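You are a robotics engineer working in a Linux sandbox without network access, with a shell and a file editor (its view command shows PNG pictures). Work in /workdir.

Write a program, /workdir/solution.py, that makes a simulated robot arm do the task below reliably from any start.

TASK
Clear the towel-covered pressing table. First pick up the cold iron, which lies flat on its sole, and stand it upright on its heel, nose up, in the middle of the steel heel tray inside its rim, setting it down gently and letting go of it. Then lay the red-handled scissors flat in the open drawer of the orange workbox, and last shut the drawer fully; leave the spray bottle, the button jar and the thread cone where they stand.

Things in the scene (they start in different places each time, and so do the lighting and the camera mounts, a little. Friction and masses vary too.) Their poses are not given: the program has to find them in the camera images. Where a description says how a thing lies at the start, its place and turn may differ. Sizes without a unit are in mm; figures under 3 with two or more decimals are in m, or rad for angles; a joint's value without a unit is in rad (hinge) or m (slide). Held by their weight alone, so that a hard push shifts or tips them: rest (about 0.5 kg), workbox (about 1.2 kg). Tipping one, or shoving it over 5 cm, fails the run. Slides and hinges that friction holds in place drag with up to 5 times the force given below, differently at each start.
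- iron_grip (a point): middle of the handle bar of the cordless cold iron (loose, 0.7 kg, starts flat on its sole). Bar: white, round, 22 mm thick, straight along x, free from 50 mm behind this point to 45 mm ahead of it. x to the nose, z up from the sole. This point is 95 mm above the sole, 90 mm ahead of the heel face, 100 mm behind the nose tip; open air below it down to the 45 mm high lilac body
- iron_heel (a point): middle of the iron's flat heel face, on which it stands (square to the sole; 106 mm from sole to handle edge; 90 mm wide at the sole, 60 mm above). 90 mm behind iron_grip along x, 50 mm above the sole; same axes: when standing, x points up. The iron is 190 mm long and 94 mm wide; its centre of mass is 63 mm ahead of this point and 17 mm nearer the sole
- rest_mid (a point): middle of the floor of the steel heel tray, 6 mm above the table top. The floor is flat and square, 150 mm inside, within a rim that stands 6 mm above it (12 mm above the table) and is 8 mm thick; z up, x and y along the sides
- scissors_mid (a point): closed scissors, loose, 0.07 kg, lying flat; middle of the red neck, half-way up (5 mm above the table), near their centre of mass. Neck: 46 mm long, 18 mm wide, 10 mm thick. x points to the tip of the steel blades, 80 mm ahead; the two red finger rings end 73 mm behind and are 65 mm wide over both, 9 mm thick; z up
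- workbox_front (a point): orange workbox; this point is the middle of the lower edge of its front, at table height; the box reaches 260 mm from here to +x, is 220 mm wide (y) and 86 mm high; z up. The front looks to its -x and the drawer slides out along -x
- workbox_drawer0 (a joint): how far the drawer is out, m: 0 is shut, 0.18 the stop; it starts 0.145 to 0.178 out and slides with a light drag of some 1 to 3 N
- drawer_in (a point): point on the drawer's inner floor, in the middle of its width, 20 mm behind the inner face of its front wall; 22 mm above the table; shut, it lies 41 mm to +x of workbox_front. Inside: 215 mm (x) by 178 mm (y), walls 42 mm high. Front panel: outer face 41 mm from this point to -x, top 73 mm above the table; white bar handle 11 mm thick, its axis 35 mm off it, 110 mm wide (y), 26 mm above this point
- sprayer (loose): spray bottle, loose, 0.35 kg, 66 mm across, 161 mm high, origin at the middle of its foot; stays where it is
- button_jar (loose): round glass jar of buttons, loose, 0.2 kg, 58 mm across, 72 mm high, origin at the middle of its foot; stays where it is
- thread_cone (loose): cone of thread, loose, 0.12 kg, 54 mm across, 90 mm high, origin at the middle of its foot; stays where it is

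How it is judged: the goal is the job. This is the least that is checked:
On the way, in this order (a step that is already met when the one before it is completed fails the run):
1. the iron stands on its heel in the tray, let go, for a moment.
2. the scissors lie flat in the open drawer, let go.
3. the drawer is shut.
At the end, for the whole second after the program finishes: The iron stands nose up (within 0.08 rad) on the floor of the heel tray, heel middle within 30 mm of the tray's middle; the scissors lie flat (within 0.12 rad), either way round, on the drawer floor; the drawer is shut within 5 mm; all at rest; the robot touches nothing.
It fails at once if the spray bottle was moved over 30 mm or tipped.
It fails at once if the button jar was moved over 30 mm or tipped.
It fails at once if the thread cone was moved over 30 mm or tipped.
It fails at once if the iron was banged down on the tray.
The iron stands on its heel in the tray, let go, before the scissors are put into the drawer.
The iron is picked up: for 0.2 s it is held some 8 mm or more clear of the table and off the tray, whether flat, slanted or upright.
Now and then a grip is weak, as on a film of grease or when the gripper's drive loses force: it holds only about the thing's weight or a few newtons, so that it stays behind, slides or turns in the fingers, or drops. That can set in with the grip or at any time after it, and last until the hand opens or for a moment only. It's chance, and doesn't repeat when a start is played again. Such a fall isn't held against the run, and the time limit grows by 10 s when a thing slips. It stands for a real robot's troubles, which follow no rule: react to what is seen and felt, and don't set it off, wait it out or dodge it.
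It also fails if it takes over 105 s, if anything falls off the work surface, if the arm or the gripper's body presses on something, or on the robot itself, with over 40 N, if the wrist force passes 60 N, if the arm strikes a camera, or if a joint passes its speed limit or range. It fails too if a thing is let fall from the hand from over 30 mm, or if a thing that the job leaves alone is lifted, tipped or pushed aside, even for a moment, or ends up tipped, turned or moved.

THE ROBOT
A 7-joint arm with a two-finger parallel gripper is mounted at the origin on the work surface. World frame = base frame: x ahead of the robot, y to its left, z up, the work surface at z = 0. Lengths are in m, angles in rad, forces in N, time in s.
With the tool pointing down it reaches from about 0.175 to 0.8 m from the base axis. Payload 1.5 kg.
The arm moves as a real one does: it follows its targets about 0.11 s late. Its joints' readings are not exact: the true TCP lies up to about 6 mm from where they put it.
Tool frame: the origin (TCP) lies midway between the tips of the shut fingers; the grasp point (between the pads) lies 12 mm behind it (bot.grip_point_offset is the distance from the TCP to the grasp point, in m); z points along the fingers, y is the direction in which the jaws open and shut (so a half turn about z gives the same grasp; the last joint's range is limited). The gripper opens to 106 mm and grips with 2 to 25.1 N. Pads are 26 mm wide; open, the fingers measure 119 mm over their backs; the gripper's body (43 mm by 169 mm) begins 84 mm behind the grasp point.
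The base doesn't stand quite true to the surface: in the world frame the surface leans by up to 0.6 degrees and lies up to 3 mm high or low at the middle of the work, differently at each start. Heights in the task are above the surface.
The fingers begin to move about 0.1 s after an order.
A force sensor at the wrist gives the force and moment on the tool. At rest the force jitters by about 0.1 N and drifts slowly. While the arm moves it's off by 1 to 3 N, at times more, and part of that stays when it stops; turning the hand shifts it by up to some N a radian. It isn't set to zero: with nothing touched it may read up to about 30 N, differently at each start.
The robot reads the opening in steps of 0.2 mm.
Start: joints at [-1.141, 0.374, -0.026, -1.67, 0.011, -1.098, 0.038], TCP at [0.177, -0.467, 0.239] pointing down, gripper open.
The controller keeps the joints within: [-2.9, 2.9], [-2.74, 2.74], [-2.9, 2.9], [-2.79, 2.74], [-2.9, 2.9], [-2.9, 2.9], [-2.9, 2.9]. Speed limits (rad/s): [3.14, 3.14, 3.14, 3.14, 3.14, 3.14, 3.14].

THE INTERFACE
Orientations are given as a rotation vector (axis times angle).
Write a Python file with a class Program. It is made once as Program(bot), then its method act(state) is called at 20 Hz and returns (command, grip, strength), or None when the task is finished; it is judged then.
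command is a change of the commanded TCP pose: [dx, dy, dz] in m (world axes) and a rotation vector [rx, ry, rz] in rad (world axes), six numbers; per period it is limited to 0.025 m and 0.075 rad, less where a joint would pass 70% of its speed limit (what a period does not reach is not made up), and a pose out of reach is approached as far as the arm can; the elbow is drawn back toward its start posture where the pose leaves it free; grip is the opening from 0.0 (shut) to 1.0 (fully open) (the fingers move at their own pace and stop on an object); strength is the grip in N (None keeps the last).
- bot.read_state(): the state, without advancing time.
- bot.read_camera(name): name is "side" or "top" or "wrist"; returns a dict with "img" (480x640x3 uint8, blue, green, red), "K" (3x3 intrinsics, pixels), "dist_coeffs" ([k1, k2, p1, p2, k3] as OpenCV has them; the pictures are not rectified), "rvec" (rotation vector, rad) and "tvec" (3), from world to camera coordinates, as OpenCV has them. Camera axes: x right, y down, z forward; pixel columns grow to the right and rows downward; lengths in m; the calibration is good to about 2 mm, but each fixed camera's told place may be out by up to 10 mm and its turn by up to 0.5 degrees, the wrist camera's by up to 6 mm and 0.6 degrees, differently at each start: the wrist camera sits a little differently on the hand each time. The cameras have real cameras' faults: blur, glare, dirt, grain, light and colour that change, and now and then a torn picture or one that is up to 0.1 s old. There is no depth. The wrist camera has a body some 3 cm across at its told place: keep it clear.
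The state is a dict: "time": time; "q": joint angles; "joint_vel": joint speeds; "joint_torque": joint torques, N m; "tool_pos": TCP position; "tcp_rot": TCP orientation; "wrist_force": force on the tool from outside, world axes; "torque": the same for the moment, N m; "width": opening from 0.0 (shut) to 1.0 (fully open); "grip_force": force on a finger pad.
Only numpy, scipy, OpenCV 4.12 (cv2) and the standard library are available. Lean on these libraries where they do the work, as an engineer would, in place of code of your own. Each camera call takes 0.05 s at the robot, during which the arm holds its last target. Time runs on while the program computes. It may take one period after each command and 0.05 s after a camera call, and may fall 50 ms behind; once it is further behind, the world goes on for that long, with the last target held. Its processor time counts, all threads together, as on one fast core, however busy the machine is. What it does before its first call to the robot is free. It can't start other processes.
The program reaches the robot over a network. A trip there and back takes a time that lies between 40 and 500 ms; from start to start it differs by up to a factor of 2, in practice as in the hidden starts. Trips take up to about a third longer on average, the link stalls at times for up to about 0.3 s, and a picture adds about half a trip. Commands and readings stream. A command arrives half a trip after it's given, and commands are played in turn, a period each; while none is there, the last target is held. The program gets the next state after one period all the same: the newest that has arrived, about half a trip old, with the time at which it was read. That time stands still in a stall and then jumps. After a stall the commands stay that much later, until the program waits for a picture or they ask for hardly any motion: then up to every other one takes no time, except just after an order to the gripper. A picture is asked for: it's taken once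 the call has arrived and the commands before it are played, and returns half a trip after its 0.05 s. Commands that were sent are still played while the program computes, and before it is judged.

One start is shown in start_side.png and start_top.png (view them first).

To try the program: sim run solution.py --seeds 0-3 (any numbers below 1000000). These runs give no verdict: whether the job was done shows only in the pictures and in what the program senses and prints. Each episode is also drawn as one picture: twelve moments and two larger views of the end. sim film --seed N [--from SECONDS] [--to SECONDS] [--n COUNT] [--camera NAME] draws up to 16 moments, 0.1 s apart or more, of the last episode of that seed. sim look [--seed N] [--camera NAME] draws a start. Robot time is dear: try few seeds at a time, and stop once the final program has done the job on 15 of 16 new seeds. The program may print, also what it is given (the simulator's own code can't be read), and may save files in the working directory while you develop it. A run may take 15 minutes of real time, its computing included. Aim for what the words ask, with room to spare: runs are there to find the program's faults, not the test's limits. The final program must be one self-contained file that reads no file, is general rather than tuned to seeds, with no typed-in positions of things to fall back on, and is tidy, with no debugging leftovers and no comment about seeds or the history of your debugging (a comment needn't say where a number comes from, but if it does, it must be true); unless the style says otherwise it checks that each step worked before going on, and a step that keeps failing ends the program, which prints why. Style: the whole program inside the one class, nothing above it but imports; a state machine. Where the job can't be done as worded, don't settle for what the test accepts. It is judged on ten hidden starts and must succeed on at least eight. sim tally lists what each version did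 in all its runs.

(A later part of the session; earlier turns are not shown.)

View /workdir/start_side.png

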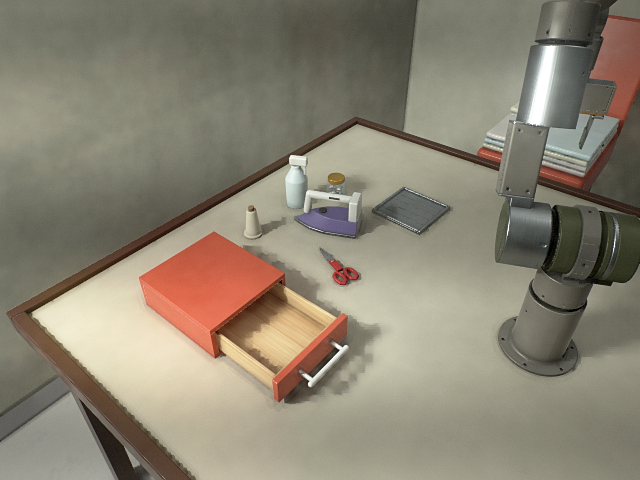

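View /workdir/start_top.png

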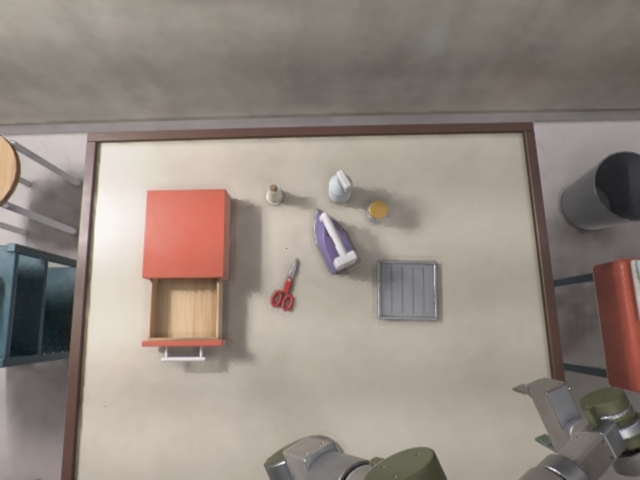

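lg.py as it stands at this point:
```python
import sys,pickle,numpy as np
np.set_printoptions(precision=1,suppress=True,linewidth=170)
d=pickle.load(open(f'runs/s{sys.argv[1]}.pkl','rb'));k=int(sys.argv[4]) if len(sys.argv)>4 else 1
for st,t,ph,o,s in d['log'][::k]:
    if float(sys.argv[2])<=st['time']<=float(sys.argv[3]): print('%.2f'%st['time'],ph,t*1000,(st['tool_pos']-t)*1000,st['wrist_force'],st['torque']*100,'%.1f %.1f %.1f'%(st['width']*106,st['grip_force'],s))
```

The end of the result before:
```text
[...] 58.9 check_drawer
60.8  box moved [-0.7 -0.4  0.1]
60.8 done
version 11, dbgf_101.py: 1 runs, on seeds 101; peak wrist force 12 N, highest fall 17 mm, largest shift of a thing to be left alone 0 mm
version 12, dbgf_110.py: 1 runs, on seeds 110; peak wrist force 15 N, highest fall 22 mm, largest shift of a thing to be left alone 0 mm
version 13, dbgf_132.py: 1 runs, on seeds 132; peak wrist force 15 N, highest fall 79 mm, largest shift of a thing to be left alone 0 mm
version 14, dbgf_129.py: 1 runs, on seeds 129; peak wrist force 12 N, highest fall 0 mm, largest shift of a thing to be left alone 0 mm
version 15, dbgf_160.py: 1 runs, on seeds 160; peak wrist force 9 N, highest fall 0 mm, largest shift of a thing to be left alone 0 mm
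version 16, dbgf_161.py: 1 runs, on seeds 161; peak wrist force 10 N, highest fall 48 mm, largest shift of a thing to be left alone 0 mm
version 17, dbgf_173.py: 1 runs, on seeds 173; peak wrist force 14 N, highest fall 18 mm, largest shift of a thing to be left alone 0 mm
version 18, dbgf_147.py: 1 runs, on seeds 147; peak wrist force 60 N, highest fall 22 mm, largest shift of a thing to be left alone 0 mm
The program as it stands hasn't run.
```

View /workdir/pics/film_64_147.png

```bash
cd /workdir && cat lg.py; python3 lg.py 147 58 95 3 | cut -c1-170
```

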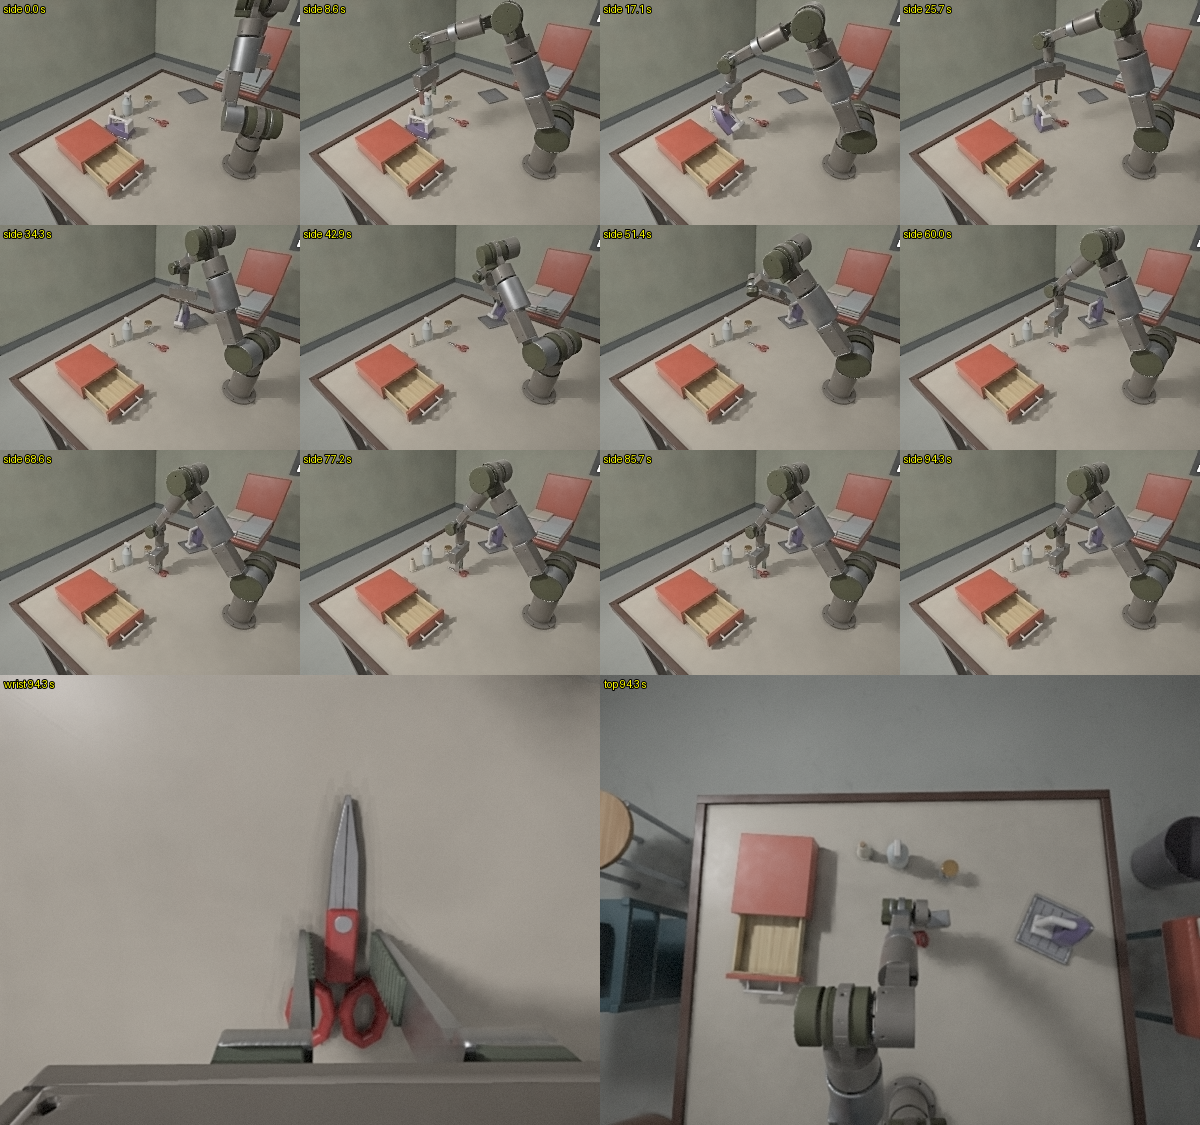

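```text
import sys,pickle,numpy as np
np.set_printoptions(precision=1,suppress=True,linewidth=170)
d=pickle.load(open(f'runs/s{sys.argv[1]}.pkl','rb'));k=int(sys.argv[4]) if len(sys.argv)>4 else 1
for st,t,ph,o,s in d['log'][::k]:
    if float(sys.argv[2])<=st['time']<=float(sys.argv[3]): print('%.2f'%st['time'],ph,t*1000,(st['tool_pos']-t)*1000,st['wrist_force'],st['torque']*100,'%.1f %.1f %.1f'%(st['width']*106,st['grip_force'],s))
58.07 grip_scissors [471.1 -65.  229.9] [-0.9 -0.5  3.9] [-0.3 -2.4  0.5] [-2.4 -1.4 -6.9] 106.0 0.0 4.0
58.87 grip_scissors [476.3 -61.8 226.7] [-6.3 -4.   6.9] [-0.6 -2.5  0.7] [-2.1  0.3 -7.7] 106.0 0.0 4.0
59.01 grip_scissors [494.6 -50.2 215.4] [-24.6 -15.6  18.3] [-0.5 -2.6  0.5] [-2.4 -0.4 -7.2] 106.0 0.0 4.0
59.17 grip_scissors [521.3 -33.5 198.8] [-50.  -31.4  33.9] [-1.  -2.3  0.8] [-3.7  3.8 -8.2] 85.3 0.0 4.0
59.31 grip_scissors [530.2 -27.9 168.6] [-46.8 -30.3  56.9] [-0.5 -2.7  1.2] [-5.9  3.5 -6.8] 54.4 0.0 4.0
59.47 grip_scissors [530.2 -27.9 132. ] [-21.6 -13.8  77.1] [-1.3 -2.6  0.9] [-4.   1.  -8.3] 35.8 0.0 4.0
59.62 grip_scissors [530.2 -27.9  95.4] [-0.2  0.7 88.9] [ 1.1 -2.7  1.3] [ 4.  -3.3 -8.8] 35.1 0.0 4.0
59.77 grip_scissors [530.2 -27.9  59.8] [ 0.9 -0.1 89.1] [-1.5 -2.1  2. ] [-3.1 -1.9 -7.6] 34.9 0.0 4.0
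59.92 grip_scissors [530.2 -27.9  35.3] [ 1.  -0.3 79.1] [-1.5 -3.1  1.9] [-3.9 -0.9 -7.9] 34.9 0.0 4.0
60.08 grip_scissors [530.2 -27.9  28.5] [ 1.1  0.7 47.3] [-1.7 -4.1 -0.6] [-2.  -1.4 -7.2] 34.9 0.0 4.0
60.20 grip_scissors [530.2 -27.9  28.3] [ 0.3  0.8 21.2] [-0.7 -2.9  0.5] [-3.5 -1.1 -7.1] 34.9 0.0 4.0
60.38 grip_scissors [530.2 -27.9  28.3] [-0.5  0.5  4.3] [-0.9 -2.5  0.7] [-2.8 -0.8 -7.7] 34.9 0.0 4.0
60.52 grip_scissors [530.2 -27.9  28.3] [0.2 0.3 3.7] [-0.3 -2.2  0.3] [-3.2 -2.3 -6.7] 34.9 0.0 4.0
60.65 grip_scissors [530.2 -27.9  28.3] [-0.5 -0.   3.5] [-0.3 -2.8  0.5] [-1.4 -2.  -7.7] 34.9 0.0 4.0
60.82 grip_scissors [530.2 -27.9  28.3] [-0.9 -0.5  3.4] [-0.6 -2.6  0.9] [-2.4 -2.  -8.2] 34.9 0.0 4.0
61.67 grip_scissors [530.2 -27.9  27.9] [-1.  -0.7  4. ] [-0.1 -2.8  0.5] [-3.3 -1.2 -8.1] 34.9 0.0 4.0
61.83 grip_scissors [529.7 -28.4  23.3] [-0.5 -0.1  8.6] [-0.5 -2.6  0.8] [-2.9 -0.8 -8.4] 34.9 0.0 4.0
61.98 grip_scissors [528.5 -29.8  12.1] [ 0.9  1.2 19.8] [-0.6 -2.4  0.6] [-2.6 -1.9 -7.2] 34.9 0.0 4.0
62.12 grip_scissors [527.3 -31.1   0.9] [ 2.5  2.  28.4] [ 0.1 -2.4  0.9] [-1.7 -1.4 -8.2] 34.9 0.0 4.0
62.27 grip_scissors [526.8 -31.6  -3.7] [ 1.1  1.  21.5] [-1.  -2.4  1.1] [-1.5 -0.2 -7.5] 34.9 0.0 4.0
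62.42 grip_scissors [526.8 -31.7  -4.1] [-0.9 -0.7  9.9] [-1.3 -2.6 -0.8] [-2.5 -1.1 -5.9] 34.9 0.0 4.0
62.54 grip_scissors [526.8 -31.7  -4.1] [-1.2 -1.   5.3] [ 0.2 -2.4  1. ] [-3.3 -0.8 -7.8] 34.9 0.0 4.0
62.73 grip_scissors [526.8 -31.7  -4.1] [-0.7 -1.   5.1] [-2.3 -1.8  8.5] [25.6 37.4 -4.9] 34.9 3.9 4.0
62.86 grip_scissors [526.8 -31.7  -4.1] [-0.7 -1.   5.1] [-2.3 -1.9  8.8] [24.5 37.9 -3.6] 34.9 4.1 4.0
63.02 grip_scissors [526.8 -31.7  -4.1] [-0.7 -1.   5.1] [-2.4 -1.8  8.8] [21.6 36.7 -4.6] 34.9 4.0 4.0
63.17 grip_scissors [526.1 -32.7   1. ] [-0. -0.  0.] [-2.2 -2.3  9. ] [20.4 36.8 -4.9] 34.9 4.0 4.0
63.33 grip_scissors [526.2 -32.5   0. ] [-0.1 -0.2  1. ] [-2.3 -2.3  8.6] [19.3 37.1 -4.8] 34.9 4.0 4.0
63.45 grip_scissors [526.5 -32.   -2.4] [-0.5 -0.7  3.4] [-2.2 -2.3  8.7] [18.1 35.6 -4.9] 34.9 4.0 4.0
63.62 grip_scissors [526.8 -31.7  -4. ] [-0.7 -1.   4.9] [-3.1 -2.  14.8] [40.7 51.5 -4.2] 34.9 7.1 4.0
63.77 grip_scissors [526.8 -31.7  -4.1] [-0.7 -1.   5. ] [-6.1 -1.  27.5] [ 88.5 110.1   0.8] 35.1 13.4 4.0
63.92 grip_scissors [526.8 -31.7  -4.1] [-0.7 -1.   4.9] [-8.5  0.4 36.9] [110.6 159.2   2.8] 35.1 18.0 4.0
64.05 grip_scissors [526.8 -31.7  -4.1] [-0.7 -1.   4.9] [-9.2  0.  37.8] [108.5 167.2   2.6] 35.1 18.5 4.0
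64.21 grip_scissors [526.8 -31.7  -4.1] [-0.7 -1.   4.9] [-9.   0.1 37.6] [105.9 166.9   1.5] 35.1 18.5 4.0
64.37 grip_scissors [526.8 -31.7  -4.1] [-0.7 -1.   4.9] [-8.9 -0.2 37.8] [105.7 166.6   2.1] 35.1 18.5 4.0
64.53 grip_scissors [526.8 -31.7  -4.1] [-0.7 -1.   4.9] [-9.  -0.1 37.7] [105.5 166.4   1.8] 35.1 18.5 4.0
64.67 grip_scissors [526.8 -31.7  -4.1] [-0.7 -1.   4.9] [-9.1 -0.2 37.9] [107.  167.2   2.4] 35.1 18.5 4.0
64.82 grip_scissors [526.8 -31.7  -5.3] [-0.7 -1.   6.1] [-9.1 -0.  37.8] [107.2 167.6   2.2] 35.1 18.5 4.0
64.97 grip_scissors [526.8 -31.7  -6.5] [-0.7 -1.   7.3] [-9.1  0.1 38.1] [107.2 166.4   2.9] 35.1 18.6 4.0
65.11 grip_scissors [526.8 -31.7  -4.1] [-0.7 -1.   4.9] [-9.8  0.7 42.5] [121.3 183.2   2.3] 35.1 20.9 4.0
65.28 grip_scissors [526.8 -31.7  -4.1] [-0.7 -1.   4.9] [-11.4   1.4  49.5] [140.5 216.5   3. ] 35.1 24.4 4.0
65.42 grip_scissors [526.8 -31.7  -4.1] [-0.7 -1.   4.9] [-11.1   1.3  48. ] [136.8 215.8   2.2] 35.1 23.8 4.0
65.58 grip_scissors [526.8 -31.7  -4.1] [-0.7 -1.   4.9] [-10.2   0.6  42. ] [120.9 185.    2.4] 35.1 20.7 4.0
65.66 grip_scissors [526.8 -31.7  -4.1] [-0.7 -1.   4.9] [-9.9  0.5 41.8] [119.3 184.5   2.5] 35.1 20.6 4.0
65.66 grip_scissors [526.8 -31.7  -4.1] [-0.7 -1.   4.9] [-9.9  0.5 41.8] [119.3 184.5   2.5] 35.1 20.6 4.0
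65.94 grip_scissors [526.8 -31.7  -4.1] [-0.7 -1.   4.8] [-10.1   0.5  42. ] [119.4 184.    1.7] 35.1 20.6 4.0
66.17 grip_scissors [526.8 -31.7  -3.6] [-0.7 -1.   4.4] [-10.    0.5  41.8] [117.2 182.6   2.9] 35.1 20.6 4.0
66.33 grip_scissors [526.8 -31.7  -3.2] [-0.7 -1.   4. ] [-10.    0.5  41.6] [117.6 182.1   2.3] 35.1 20.6 4.0
66.47 grip_scissors [526.8 -31.7  -3.1] [-0.7 -1.   3.9] [-9.3  0.3 40. ] [113.9 173.7   2.5] 35.1 19.7 4.0
66.59 grip_scissors [526.8 -31.7  -3.1] [-0.7 -1.   3.9] [-9.   0.1 38.2] [106.3 165.1   3. ] 35.1 18.7 4.0
66.75 grip_scissors [526.8 -31.7  -3.1] [-0.7 -1.   3.9] [-8.6  0.  37. ] [104.4 159.    2.5] 35.1 18.2 4.0
66.92 grip_scissors [526.8 -31.7  -3.1] [-0.7 -1.   3.9] [-8.9  0.1 37. ] [103.6 158.3   3.1] 35.1 18.2 4.0
67.08 grip_scissors [526.8 -31.7  -3.1] [-0.7 -1.   3.9] [-8.6  0.1 37.2] [104.1 157.5   2.4] 35.1 18.2 4.0
67.22 grip_scissors [526.8 -31.7  -3.1] [-0.7 -1.   3.9] [-8.6 -0.1 36.9] [103.3 157.6   1.1] 35.1 18.2 4.0
67.38 grip_scissors [526.2 -32.5   0.1] [-0.1 -0.2  0.7] [-8.6  0.1 36.9] [102.5 158.3   3.8] 35.1 18.2 4.0
67.52 grip_scissors [526.6 -32.   -1.9] [-0.5 -0.7  2.7] [-8.7  0.2 36.9] [104.4 158.5   2.6] 35.1 18.1 4.0
67.67 grip_scissors [526.8 -31.7  -3.1] [-0.7 -1.   3.9] [-8.5 -0.  36.6] [100.3 157.6   2.8] 35.1 18.1 4.0
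67.83 grip_scissors [526.8 -31.7  -3.1] [-0.7 -1.   3.9] [-10.8   0.3  45.2] [116.9 204.8   4.5] 35.1 22.3 4.0
67.97 grip_scissors [526.8 -31.7  -3.1] [-0.7 -1.   3.9] [-12.8   1.1  52.2] [131.4 241.2   4.7] 35.1 25.8 4.0
68.12 grip_scissors [526.8 -31.7  -3.1] [-0.7 -1.   3.9] [-13.2   0.8  53.2] [133.7 247.8   5.6] 35.1 26.2 4.0
68.25 grip_scissors [526.8 -31.7  -3.1] [-0.7 -1.   3.9] [-12.9   1.   53.1] [133.5 248.2   5.6] 35.1 26.2 4.0
68.42 grip_scissors [526.8 -31.7  -3.1] [-0.7 -1.   3.9] [-13.    0.9  53. ] [133.3 248.3   5.9] 35.1 26.2 4.0
68.57 grip_scissors [526.8 -31.7  -3.1] [-0.7 -1.   3.9] [-13.1   1.   52.9] [133.3 247.3   5.7] 35.1 26.2 10.0
68.72 grip_scissors [526.8 -31.7  -3.1] [-0.7 -1.   3.9] [-13.1   0.9  52.9] [133.8 247.9   5.8] 35.1 26.2 10.0
68.88 grip_scissors [526.8 -31.7  -3.1] [-0.7 -1.   3.9] [-13.    1.6  53.2] [148.6 246.    7.7] 34.8 26.5 10.0
69.01 grip_scissors [526.8 -31.7  -3.1] [-0.7 -0.4  3.9] [-13.4   2.1  53.8] [147.9 251.8  11.1] 33.5 26.5 10.0
69.17 grip_scissors [526.8 -31.7  -3.1] [-0.7 -0.4  3.9] [-13.2   2.   53.4] [142.8 252.7  10.2] 33.5 26.5 10.0
69.33 grip_scissors [526.8 -31.7  -3.1] [-0.7 -0.4  3.8] [-13.2   1.9  53.6] [143.5 251.1  10.3] 33.5 26.5 10.0
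69.47 grip_scissors [526.8 -31.7  -3.1] [-0.7 -0.4  3.8] [-13.2   1.9  53.7] [143.6 251.4   9.9] 33.5 26.5 10.0
69.62 grip_scissors [526.8 -31.7  -3.1] [-0.7 -0.4  3.9] [-13.2   1.6  53.6] [142.3 251.3  10.5] 33.5 26.5 10.0
69.77 grip_scissors [526.8 -31.7  -3.1] [-0.7 -0.4  3.8] [-13.1   1.8  53.6] [140.7 250.6  10.2] 33.5 26.5 10.0
69.92 grip_scissors [526.8 -31.7  -3.1] [-0.7 -0.4  3.9] [-13.4   1.9  53.7] [140.7 251.5  10.5] 33.5 26.5 10.0
70.08 grip_scissors [526.8 -31.7  -3. ] [-0.7 -0.4  3.8] [-13.2   2.   53.6] [140.  250.7  10.6] 33.5 26.5 25.0
70.22 grip_scissors [526.8 -31.7   0.9] [-0.7 -0.4 -0.2] [-13.4   1.9  53.6] [140.6 251.9  10. ] 33.5 26.5 25.0
70.38 grip_scissors [526.8 -31.7  14.9] [  1.4   0.9 -14.2] [-10.8   4.3  49.9] [154.9 202.5  -3.8] 18.1 28.9 25.0
70.53 grip_scissors [526.8 -31.7  35.4] [  2.4  -6.8 -34.4] [-4.6 -9.4 29.5] [-90.8  94.3   2.4] 33.5 14.4 25.0
70.67 grip_scissors [528.6 -37.1   9.7] [-3.6  5.9 -7.1] [-1.2 -2.  -1.6] [ 2.3  9.7 -6.6] 34.9 0.0 25.0
70.83 grip_scissors [529.2 -38.9   1.1] [-2.8  7.4 22.1] [-1.9 -1.9  2.2] [-4.6  7.  -7.2] 34.9 0.0 25.0
70.97 grip_scissors [529.2 -38.9   1.1] [ 0.9  5.5 10.6] [-1.1 -2.7  1.1] [-2.2  1.8 -6.5] 34.9 0.0 25.0
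71.10 grip_scissors [529.2 -38.9   1.1] [ 1.1  3.1 -0.2] [-5.2  0.8 29. ] [116.4  90.7  -1.1] 35.1 13.9 25.0
71.26 grip_scissors [529.2 -38.9   1.1] [ 1.1  3.1 -0.2] [-7.6  2.7 34.7] [164.7 146.2   5.3] 35.1 17.1 25.0
71.42 grip_scissors [529.2 -38.9   1.1] [ 1.1  3.1 -0.2] [-7.6  3.  35.4] [171.6 151.3   5.6] 35.1 17.4 25.0
71.57 grip_scissors [529.2 -38.9   1.4] [ 1.1  3.1 -0.4] [-7.9  2.5 35.2] [162.5 151.4   5. ] 35.1 17.3 25.0
71.72 grip_scissors [529.2 -38.9  10.5] [ 1.1  3.1 -9.6] [-8.   2.7 35.5] [172.2 151.1   5. ] 35.1 17.4 25.0
71.88 grip_scissors [529.2 -38.9  43.3] [  1.1   3.  -42.4] [-7.9  1.1 34.8] [145.7 152.2   3.9] 35.4 17.1 25.0
72.03 grip_scissors [529.3 -39.3  65.6] [  0.5  -3.1 -63.9] [-0.9 -2.4 -0.3] [-6.1 -5.6 -8.3] 61.1 0.0 25.0
72.15 grip_scissors [529.5 -40.6  38.2] [ -2.2   4.2 -18.9] [-0.3 -1.7 -0.8] [ 0.1 -4.  -7. ] 88.6 0.0 25.0
72.31 grip_scissors [529.7 -41.9  10.8] [ 2.1  4.2 50.2] [-0.1 -3.4  4.4] [-2.  -0.9 -8.5] 105.3 0.0 25.0
72.47 grip_scissors [529.7 -42.4   1.7] [-0.7  3.4 37. ] [-1.7 -1.3  0.6] [-2.7  1.5 -7.6] 106.0 0.0 25.0
72.62 grip_scissors [529.7 -42.4   1.7] [-0.7  2.2  9.1] [ 1.4 -1.3  0.6] [-2.4 -0.4 -8. ] 106.0 0.0 25.0
72.78 grip_scissors [529.7 -42.4   1.7] [-0.3  1.5 -0.2] [-8.2 -1.8 44.7] [243.3 199.1  34.2] 106.0 22.0 25.0
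72.92 grip_scissors [529.4 -42.5   3. ] [-0.1  1.6 -1.7] [-9.   0.5 43.9] [294.8 201.5  31.9] 106.0 21.6 25.0
73.07 grip_scissors [525.2 -43.7  19.2] [  4.2   2.8 -17.8] [-9.4  0.  42.9] [279.3 198.7  30.1] 106.0 21.2 25.0
73.22 grip_scissors [514.8 -46.7  59. ] [ 14.5   5.8 -57.5] [-8.5 -0.9 37.6] [230.6 183.4  28.9] 106.0 18.4 25.0
73.36 grip_scissors [508.3 -48.3  82.6] [ 18.2   7.7 -79.6] [ 1.3 -0.9 -1.2] [ 3.2 -5.6 -8.4] 106.0 0.0 25.0
73.53 grip_scissors [514.4 -45.7  56. ] [  2.2   2.5 -17.6] [ 0.4 -3.1  0.3] [-1.6 -2.3 -7.4] 106.0 0.0 25.0
73.67 grip_scissors [520.4 -43.2  29.5] [-8.  -4.9 49.2] [-0.1 -2.8  6.3] [-8.  -2.8 -7. ] 106.0 0.0 25.0
73.83 grip_scissors [526.5 -40.6   3. ] [-14.7  -4.7  52.1] [-0.7 -2.5  0.9] [-3.  -3.1 -6.5] 106.0 0.0 25.0
73.97 grip_scissors [526.5 -40.6   3. ] [-10.8  -2.1  24.2] [-0.2 -1.3  0.2] [-2.4 -2.1 -7.3] 106.0 0.0 25.0
74.12 grip_scissors [526.5 -40.6   3. ] [-5.2  0.3 -0.9] [ 0.4 -2.6  1.6] [-2.5 -5.9 -7. ] 106.0 0.0 25.0
74.27 grip_scissors [526.5 -40.6   3. ] [-4.2  0.1 -1.9] [-10.5  -0.6  45.2] [285.3 227.1  39.4] 106.0 22.3 25.0
74.40 grip_scissors [526.5 -40.6   3. ] [-4.1  0.2 -1.8] [-11.6  -1.1  46.5] [275.6 245.7  45.3] 106.0 23.1 25.0
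74.58 grip_scissors [526.5 -40.6   3. ] [-4.1  0.1 -1.9] [-11.2  -1.4  46.5] [271.2 244.5  45.7] 106.0 22.9 25.0
75.46 grip_scissors [526.5 -40.5   6. ] [-4.1 -0.  -4.9] [-11.4  -1.3  46.5] [272.7 245.5  46.1] 106.0 23.0 25.0
75.60 grip_scissors [526.6 -39.5  24.2] [ -4.2  -1.  -23.1] [-11.4  -1.3  46.5] [272.9 244.5  45. ] 106.0 23.0 25.0
75.72 grip_scissors [526.7 -37.8  57.4] [ -5.    3.6 -56.7] [-11.7   6.8  38.9] [315.8 219.4  29.5] 92.4 19.1 25.0
75.91 grip_scissors [525.5 -35.1  29.2] [ -4.3  -3.6 -19.4] [-2.6 -4.4 -0.7] [-12.    7.3  -8. ] 52.5 0.0 25.0
76.05 grip_scissors [524.3 -32.4   1. ] [ 0.9 -4.1 38. ] [-2.  -2.5  2.8] [-1.3  6.2 -7.7] 36.0 0.0 25.0
76.19 grip_scissors [524.3 -32.4   1. ] [ 2.  -2.4 28.3] [-0.5 -1.9  0.2] [-1.4  3.7 -7.1] 35.1 0.0 25.0
76.36 grip_scissors [524.3 -32.4   1. ] [ 0.3  0.4 -0.1] [-4.9 -1.  20.7] [ 56.  170.9  -3.7] 34.9 8.4 25.0
76.48 grip_scissors [524.3 -32.4   1.1] [ 0.4  0.4 -0.4] [-8.8  1.6 44.5] [119.7 157.8   7.1] 35.1 21.8 25.0
76.66 grip_scissors [524.3 -32.4   5.1] [ 0.4  0.4 -4.3] [-9.8  1.1 46.5] [111.2 178.5   5.6] 35.1 22.7 25.0
76.81 grip_scissors [524.3 -32.4  19.1] [  0.4   0.4 -18.4] [-9.9  1.1 45.9] [111.5 175.9   5.8] 35.1 22.5 25.0
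76.95 grip_scissors [524.3 -32.4  39.5] [  0.4   0.4 -38.7] [-6.4 -0.8 29.9] [ 66.2 113.7   5.4] 35.1 14.6 25.0
77.11 grip_scissors [524.1 -32.   28.5] [ -2.2   1.4 -23.6] [-0.3 -2.7 -0.1] [-1.8  0.6 -6.3] 34.9 0.1 25.0
77.26 grip_scissors [523.8 -31.4   1.5] [-1.3  0.7 24.6] [-1.7 -2.1  0.3] [-2.6  0.1 -6.6] 34.9 0.0 25.0
77.40 grip_scissors [523.8 -31.4   1.5] [ 4.   0.4 30.8] [-0.5 -1.   1.6] [-1.7 -6.  -8.1] 34.9 0.0 25.0
77.56 grip_scissors [523.8 -31.4   1.5] [0.3 1.4 1.4] [ 0.8 -1.6  0.1] [-2.7 -4.4 -6.4] 34.9 0.0 25.0
77.70 grip_scissors [523.8 -31.4   1.5] [ 1.5  1.3 -0.7] [-5.7  1.5 31.6] [96.4 91.9  5.1] 35.1 15.4 25.0
77.84 grip_scissors [523.8 -31.4   1.5] [ 1.5  1.3 -0.7] [-6.6  0.8 33.1] [ 82.9 112.7   3.5] 35.1 16.2 25.0
78.01 grip_scissors [523.8 -31.4   1.5] [ 1.5  1.3 -0.7] [-7.   1.1 33.6] [ 88.6 116.    4.2] 35.1 16.4 25.0
78.16 grip_scissors [523.8 -31.4   5.6] [ 1.5  1.3 -4.8] [-6.7  0.9 33.5] [ 83.8 115.7   4.1] 35.1 16.4 25.0
78.31 grip_scissors [523.8 -31.4  30.1] [  1.5   1.3 -29.3] [-6.9  0.9 33.3] [ 84.2 114.7   3.5] 35.1 16.4 25.0
78.46 grip_scissors [523.8 -31.4  75. ] [  2.3  -5.7 -73.8] [-0.2 -9.8 10.4] [-91.9  -5.4  -6.2] 50.4 4.5 25.0
78.60 grip_scissors [523.8 -32.6  47.3] [ -2.5   4.7 -35.6] [ 1.2 -0.2  1. ] [ 5.6 -6.5 -6.4] 81.2 0.0 25.0
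78.74 grip_scissors [523.8 -33.7  19.7] [-2.   4.  29.1] [-1.1 -4.   0.2] [-0.1  6.9 -7.2] 103.9 0.0 25.0
78.91 grip_scissors [523.8 -34.4   1.3] [ 0.8  3.7 47. ] [-0.1 -4.2  0.8] [-3.5  3.9 -7.4] 106.0 0.0 25.0
79.06 grip_scissors [523.8 -34.4   1.3] [-0.6  2.6 18.4] [ 0.1 -1.6  1.8] [-2.1 -1.5 -7.8] 106.0 0.0 25.0
79.20 grip_scissors [523.8 -34.4   1.3] [ 0.   1.6 -0.5] [-4.2  1.  32.3] [197.9  79.   35.1] 106.0 15.9 25.0
79.36 grip_scissors [523.5 -34.6   2.7] [ 0.2  1.8 -1.9] [-8.2 -0.4 41.9] [218.8 168.3  25.5] 106.0 20.6 25.0
79.50 grip_scissors [519.8 -36.3  18.9] [  4.    3.5 -18.1] [-8.7  0.7 42.9] [228.4 178.1  26.6] 106.0 21.2 25.0
79.63 grip_scissors [510.5 -40.7  58.7] [ 13.3   7.9 -58. ] [-8.5 -0.4 40.5] [213.2 171.2  25.5] 106.0 19.9 25.0
79.81 grip_scissors [504.6 -43.1  82.4] [ 14.6  10.2 -78.5] [-0.2 -1.6 -2.1] [-0.3 -2.3 -7.9] 106.0 0.0 25.0
79.95 grip_scissors [509.5 -39.7  56.2] [  2.9   3.1 -20.7] [-0.3 -3.6  0.7] [-3.2 -4.  -8.4] 106.0 0.0 25.0
80.10 grip_scissors [514.3 -36.3  30.1] [-6.3 -6.2 47.5] [-0.3 -2.5  6. ] [-8.3  3.  -7.1] 106.0 0.0 25.0
80.26 grip_scissors [519.2 -32.9   3.9] [-12.1  -6.6  51.2] [ 0.3 -1.9  0.7] [-3.4 -1.1 -7.4] 106.0 0.0 25.0
80.41 grip_scissors [519.2 -32.9   3.9] [-9.3 -3.3 23.8] [-0.5 -2.6  0.2] [-3.  -1.  -7.2] 106.0 0.0 25.0
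80.55 grip_scissors [519.2 -32.9   3.9] [-4.8 -0.1 -0.9] [ 0.6 -2.6  0.3] [-4.  -6.3 -7. ] 106.0 0.0 25.0
80.70 grip_scissors [519.2 -32.9   3.9] [-4.   0.2 -3.1] [-9.8  0.9 36.4] [ 18.8 163.9 -33.2] 106.0 17.9 25.0
80.86 grip_scissors [519.2 -32.9   3.9] [-3.9  0.2 -3.1] [-10.7   1.   38. ] [ 24.7 180.  -33.1] 106.0 18.7 25.0
81.01 grip_scissors [519.2 -32.9   3.9] [-3.9  0.3 -3.1] [-10.5   0.9  38.1] [ 26.8 179.9 -33.5] 106.0 18.6 25.0
81.89 grip_scissors [519.3 -32.8   6.9] [-4.   0.2 -6.2] [-10.5   0.9  37.7] [ 24.5 178.9 -31.9] 106.0 18.6 25.0
82.03 grip_scissors [519.9 -32.6  25.1] [ -4.7   0.  -24.3] [-10.3   0.6  37.9] [ 25.  178.4 -32.5] 106.0 18.6 25.0
82.19 grip_scissors [521.1 -32.3  58.3] [ -2.3  -0.2 -57.4] [-2.3 -2.2 12.5] [ 3.9 23.  -6.4] 83.8 6.1 25.0
82.34 grip_scissors [520.1 -32.   29.6] [ -4.3   0.3 -27.2] [-0.9 -2.3 -0.2] [ -1.4 -13.7  -6.8] 50.6 1.4 25.0
82.48 grip_scissors [519.1 -31.8   1. ] [-0.6  1.5 24.9] [-1.2 -1.9  1.5] [-2.7 -5.6 -7.7] 35.8 0.0 25.0
82.64 grip_scissors [519.1 -31.8   1. ] [ 5.8  1.2 41.4] [ 0.9 -2.2  2.3] [ -0.6 -10.9  -6.5] 35.1 0.0 25.0
82.76 grip_scissors [519.1 -31.8   1. ] [ 1.   1.3 18.6] [ 0.9 -3.6  0.5] [-3.5 -0.7 -7. ] 34.9 0.0 25.0
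82.93 grip_scissors [519.1 -31.8   1. ] [ 0.7  1.6 -0.3] [-8.1  0.7 40.4] [ 55.9 139.   -8.9] 34.9 20.0 25.0
83.07 grip_scissors [519.1 -31.8   2.8] [ 0.7  1.7 -2.1] [-8.8  2.4 40.7] [ 83.  150.4  -6.1] 34.9 20.0 25.0
83.24 grip_scissors [519.2 -31.8  13.3] [  0.6   1.7 -12.5] [-9.1  1.8 41.7] [ 78.  158.5  -6.7] 34.9 20.5 25.0
83.38 grip_scissors [519.4 -31.9  32.5] [  0.4   1.7 -31.7] [-7.5  0.9 33. ] [ 61.7 126.8  -6.2] 34.9 16.2 25.0
83.53 grip_scissors [519.3 -31.5  37.5] [ -0.6   1.7 -35.6] [-0.1 -2.1 -1. ] [-2.4 -4.5 -7.2] 34.9 0.0 25.0
83.69 grip_scissors [518.9 -30.2  10.8] [-1.2  0.2  9.7] [-0.5 -1.6  1.4] [-3.2 -1.  -6.4] 34.9 0.0 25.0
83.84 grip_scissors [518.7 -29.8   1.9] [ 4.2 -1.1 34.5] [-0.4 -2.8  3.8] [-4.5 -7.2 -8.4] 34.9 0.0 25.0
83.99 grip_scissors [518.7 -29.8   1.9] [ 1.1 -0.   9. ] [-0.2 -2.9  0.9] [-4.3  1.  -6.6] 34.9 0.0 25.0
84.14 grip_scissors [518.7 -29.8   1.9] [ 0.9  1.  -1.1] [-6.8  1.  32.5] [ 37.3 118.  -12.5] 34.9 16.1 25.0
84.29 grip_scissors [518.7 -29.8   6.1] [ 0.9  1.  -5.2] [-7.   1.7 31.5] [ 54.9 117.5 -10. ] 34.9 15.4 25.0
84.44 grip_scissors [518.7 -29.8  30.5] [  0.9   1.1 -29.7] [-6.9  1.4 30.9] [ 47.3 114.8 -10.8] 34.9 15.1 25.0
84.58 grip_scissors [518.7 -29.8  75.2] [  0.8   6.1 -74.2] [-5.5  9.  21. ] [151.8  81.1 -15. ] 48.7 10.4 25.0
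84.73 grip_scissors [518.1 -29.5  72.7] [ -3.1   0.3 -58.5] [-2.  -2.4 -0.6] [-9.6  2.9 -6.1] 82.9 0.0 25.0
84.88 grip_scissors [517.2 -29.   44.4] [-0.5  1.2  7.6] [ 0.8 -2.3  1.6] [-2.1 -2.  -6.9] 104.3 0.0 25.0
85.03 grip_scissors [516.3 -28.5  16.1] [ 6.1 -0.2 58.4] [ 1.1 -1.3  1.1] [ 0.3 -9.2 -7.7] 106.0 0.0 25.0
85.18 grip_scissors [516.  -28.4   6.7] [ 0.7  0.6 37.9] [-0.4 -2.6  0.1] [-2.1 -2.6 -7.8] 106.0 0.0 25.0
85.34 grip_scissors [516.  -28.4   6.7] [-0.5  1.2  7.7] [-0.1 -2.2  0.9] [-3.2 -2.2 -6.4] 106.0 0.0 25.0
85.48 grip_scissors [516.  -28.4   6.7] [-1.2  1.6 -5.4] [-2.5  1.5 13.3] [-12.5   6.6  -8.3] 106.0 6.6 25.0
85.64 grip_scissors [516.  -28.4   6.7] [-0.9  1.7 -5.4] [-3.4  0.4 12.8] [-14.8  43.5 -20.4] 106.0 5.9 25.0
85.79 grip_scissors [516.  -28.4   6.7] [-0.9  1.7 -5.4] [-3.5  0.2 12.9] [-23.1  48.5 -21.6] 106.0 6.1 25.0
85.92 grip_scissors [516.  -28.4   6.9] [-0.9  1.7 -5.7] [-3.6  0.1 13.4] [-22.6  50.1 -22.7] 106.0 6.4 25.0
86.09 grip_scissors [514.1 -29.6  15.9] [  1.    2.9 -14.6] [-3.7  0.2 13.5] [-22.7  49.  -22.3] 106.0 6.3 25.0
86.23 grip_scissors [507.3 -34.   47.9] [  7.8   7.3 -46.6] [-3.7  0.2 12.8] [-24.2  50.3 -22.8] 106.0 6.1 25.0
86.38 grip_scissors [497.4 -40.3  94.4] [ 15.3  13.5 -90. ] [-0.6 -2.8 -0.9] [-3.  -3.1 -8.5] 106.0 0.0 25.0
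86.54 grip_scissors [487.3 -46.7 142.3] [  20.6   15.9 -109.3] [-0.7 -2.1  0.4] [-2.9 -3.7 -8.3] 106.0 0.0 25.0
86.69 grip_scissors [477.4 -53.  188.8] [  22.1   16.  -110.9] [ 1.1 -2.3  2. ] [-3.7 -3.1 -6.5] 106.0 0.0 25.0
86.82 grip_scissors [470.6 -57.4 220.8] [  19.    15.1 -103.4] [-0.4 -2.   0.9] [-2.   1.3 -6.9] 106.0 0.0 25.0
86.97 grip_scissors [468.7 -58.6 229.8] [ 10.5   9.5 -62.1] [-0.6 -2.9  0.5] [-2.7 -0.7 -6.5] 106.0 0.0 25.0
87.14 grip_scissors [468.7 -58.6 230. ] [  2.4   3.7 -21. ] [-1.6 -1.7  0.3] [-3.5 -0.  -6.9] 106.0 0.0 25.0
87.28 grip_scissors [468.7 -58.6 230. ] [-0.4  2.  -7.9] [-1.1 -2.3  1. ] [-2.6 -0.7 -7.1] 106.0 0.0 25.0
87.44 grip_scissors [468.7 -58.6 230. ] [-0.8  1.5 -6.5] [-0.3 -2.   0.6] [-3.2 -2.4 -7.7] 106.0 0.0 25.0
87.58 grip_scissors [468.7 -58.6 230. ] [-0.3  1.3 -6.1] [-0.5 -2.1  0.6] [-2.7 -1.7 -7.3] 106.0 0.0 25.0
87.73 grip_scissors [468.7 -58.6 230. ] [ 0.   1.2 -5.8] [-0.4 -2.2  0.6] [-1.4 -1.9 -7.3] 106.0 0.0 25.0
87.89 grip_scissors [468.8 -57.6 224.6] [ 0.   0.1 -0.4] [-0.3 -2.3  0.8] [-1.4 -1.7 -6.1] 106.0 0.0 25.0
88.04 grip_scissors [468.8 -58.1 227.1] [ 0.2  0.6 -2.8] [-0.7 -2.   0.8] [-2.4 -1.1 -7.1] 106.0 0.0 25.0
88.18 grip_scissors [468.7 -58.5 229.6] [ 0.2  1.2 -4.9] [-0.4 -2.2  0.8] [-2.2 -0.7 -7.3] 106.0 0.0 25.0
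88.34 grip_scissors [468.7 -58.6 230. ] [ 0.2  0.8 -3.1] [-1.  -2.3  0.8] [-2.1 -2.1 -6.6] 106.0 0.0 25.0
88.48 grip_scissors [468.7 -58.6 230. ] [ 0.3  0.3 -0.5] [-0.9 -2.5  1.1] [-2.9 -2.5 -5.9] 106.0 0.0 25.0
89.37 grip_scissors [469.4 -58.2 229.4] [-0.5 -0.2  0.8] [-0.3 -2.4  0.5] [-2.  -1.4 -6.9] 106.0 0.0 25.0
89.51 grip_scissors [478.  -53.4 222.8] [-9.2 -5.   7.5] [-0.3 -2.1  0.6] [-3.1 -1.3 -7.6] 106.0 0.0 25.0
89.64 grip_scissors [499.2 -41.5 206.4] [-30.  -16.8  24.1] [-0.5 -2.4  0.6] [-3.7 -1.2 -6.4] 98.4 0.0 25.0
89.78 grip_scissors [523.2 -28.1 185.1] [-50.  -29.2  43.2] [-1.2 -3.1  1.3] [-5.9  0.9 -6.6] 69.2 0.0 25.0
89.97 grip_scissors [523.2 -28.1 149. ] [-29.3 -17.   62.5] [-0.3 -2.7  1.4] [-3.1 -0.3 -7.3] 37.2 0.0 25.0
90.11 grip_scissors [523.2 -28.1 112.9] [-6.  -3.5 78.9] [-0.2 -3.9  1. ] [-0.9 -5.9 -8.1] 35.1 0.0 25.0
90.26 grip_scissors [523.2 -28.1  76.9] [ 2.5  0.8 83.6] [ 0.2 -1.9  0.8] [-3.4 -3.7 -6.8] 34.9 0.0 25.0
90.42 grip_scissors [523.2 -28.1  43.8] [ 2.7  1.  78.7] [ 0.5 -2.6 -0.1] [-1.8 -2.4 -7.2] 34.9 0.0 25.0
90.54 grip_scissors [523.2 -28.1  25.8] [ 2.8  1.  66.6] [ 0.3 -4.1  2.3] [-1.7 -2.  -7.4] 34.9 0.0 25.0
90.71 grip_scissors [523.2 -28.1  22.8] [ 2.5  1.6 30.6] [-0.  -2.3  0.2] [-2.6 -2.3 -6.7] 34.9 0.0 25.0
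90.87 grip_scissors [523.2 -28.1  22.8] [1.5 1.7 5.6] [-0.3 -1.8 -0.2] [-2.3 -2.2 -6.4] 34.9 0.0 25.0
90.99 grip_scissors [523.2 -28.1  22.8] [1.3 1.3 0.5] [-0.4 -2.2  0.3] [-3.2 -1.8 -6.9] 34.9 0.0 25.0
91.16 grip_scissors [523.2 -28.1  22.8] [1.1 1.2 0.2] [-0.7 -1.8  0.9] [-2.3 -1.2 -7.3] 34.9 0.0 25.0
```

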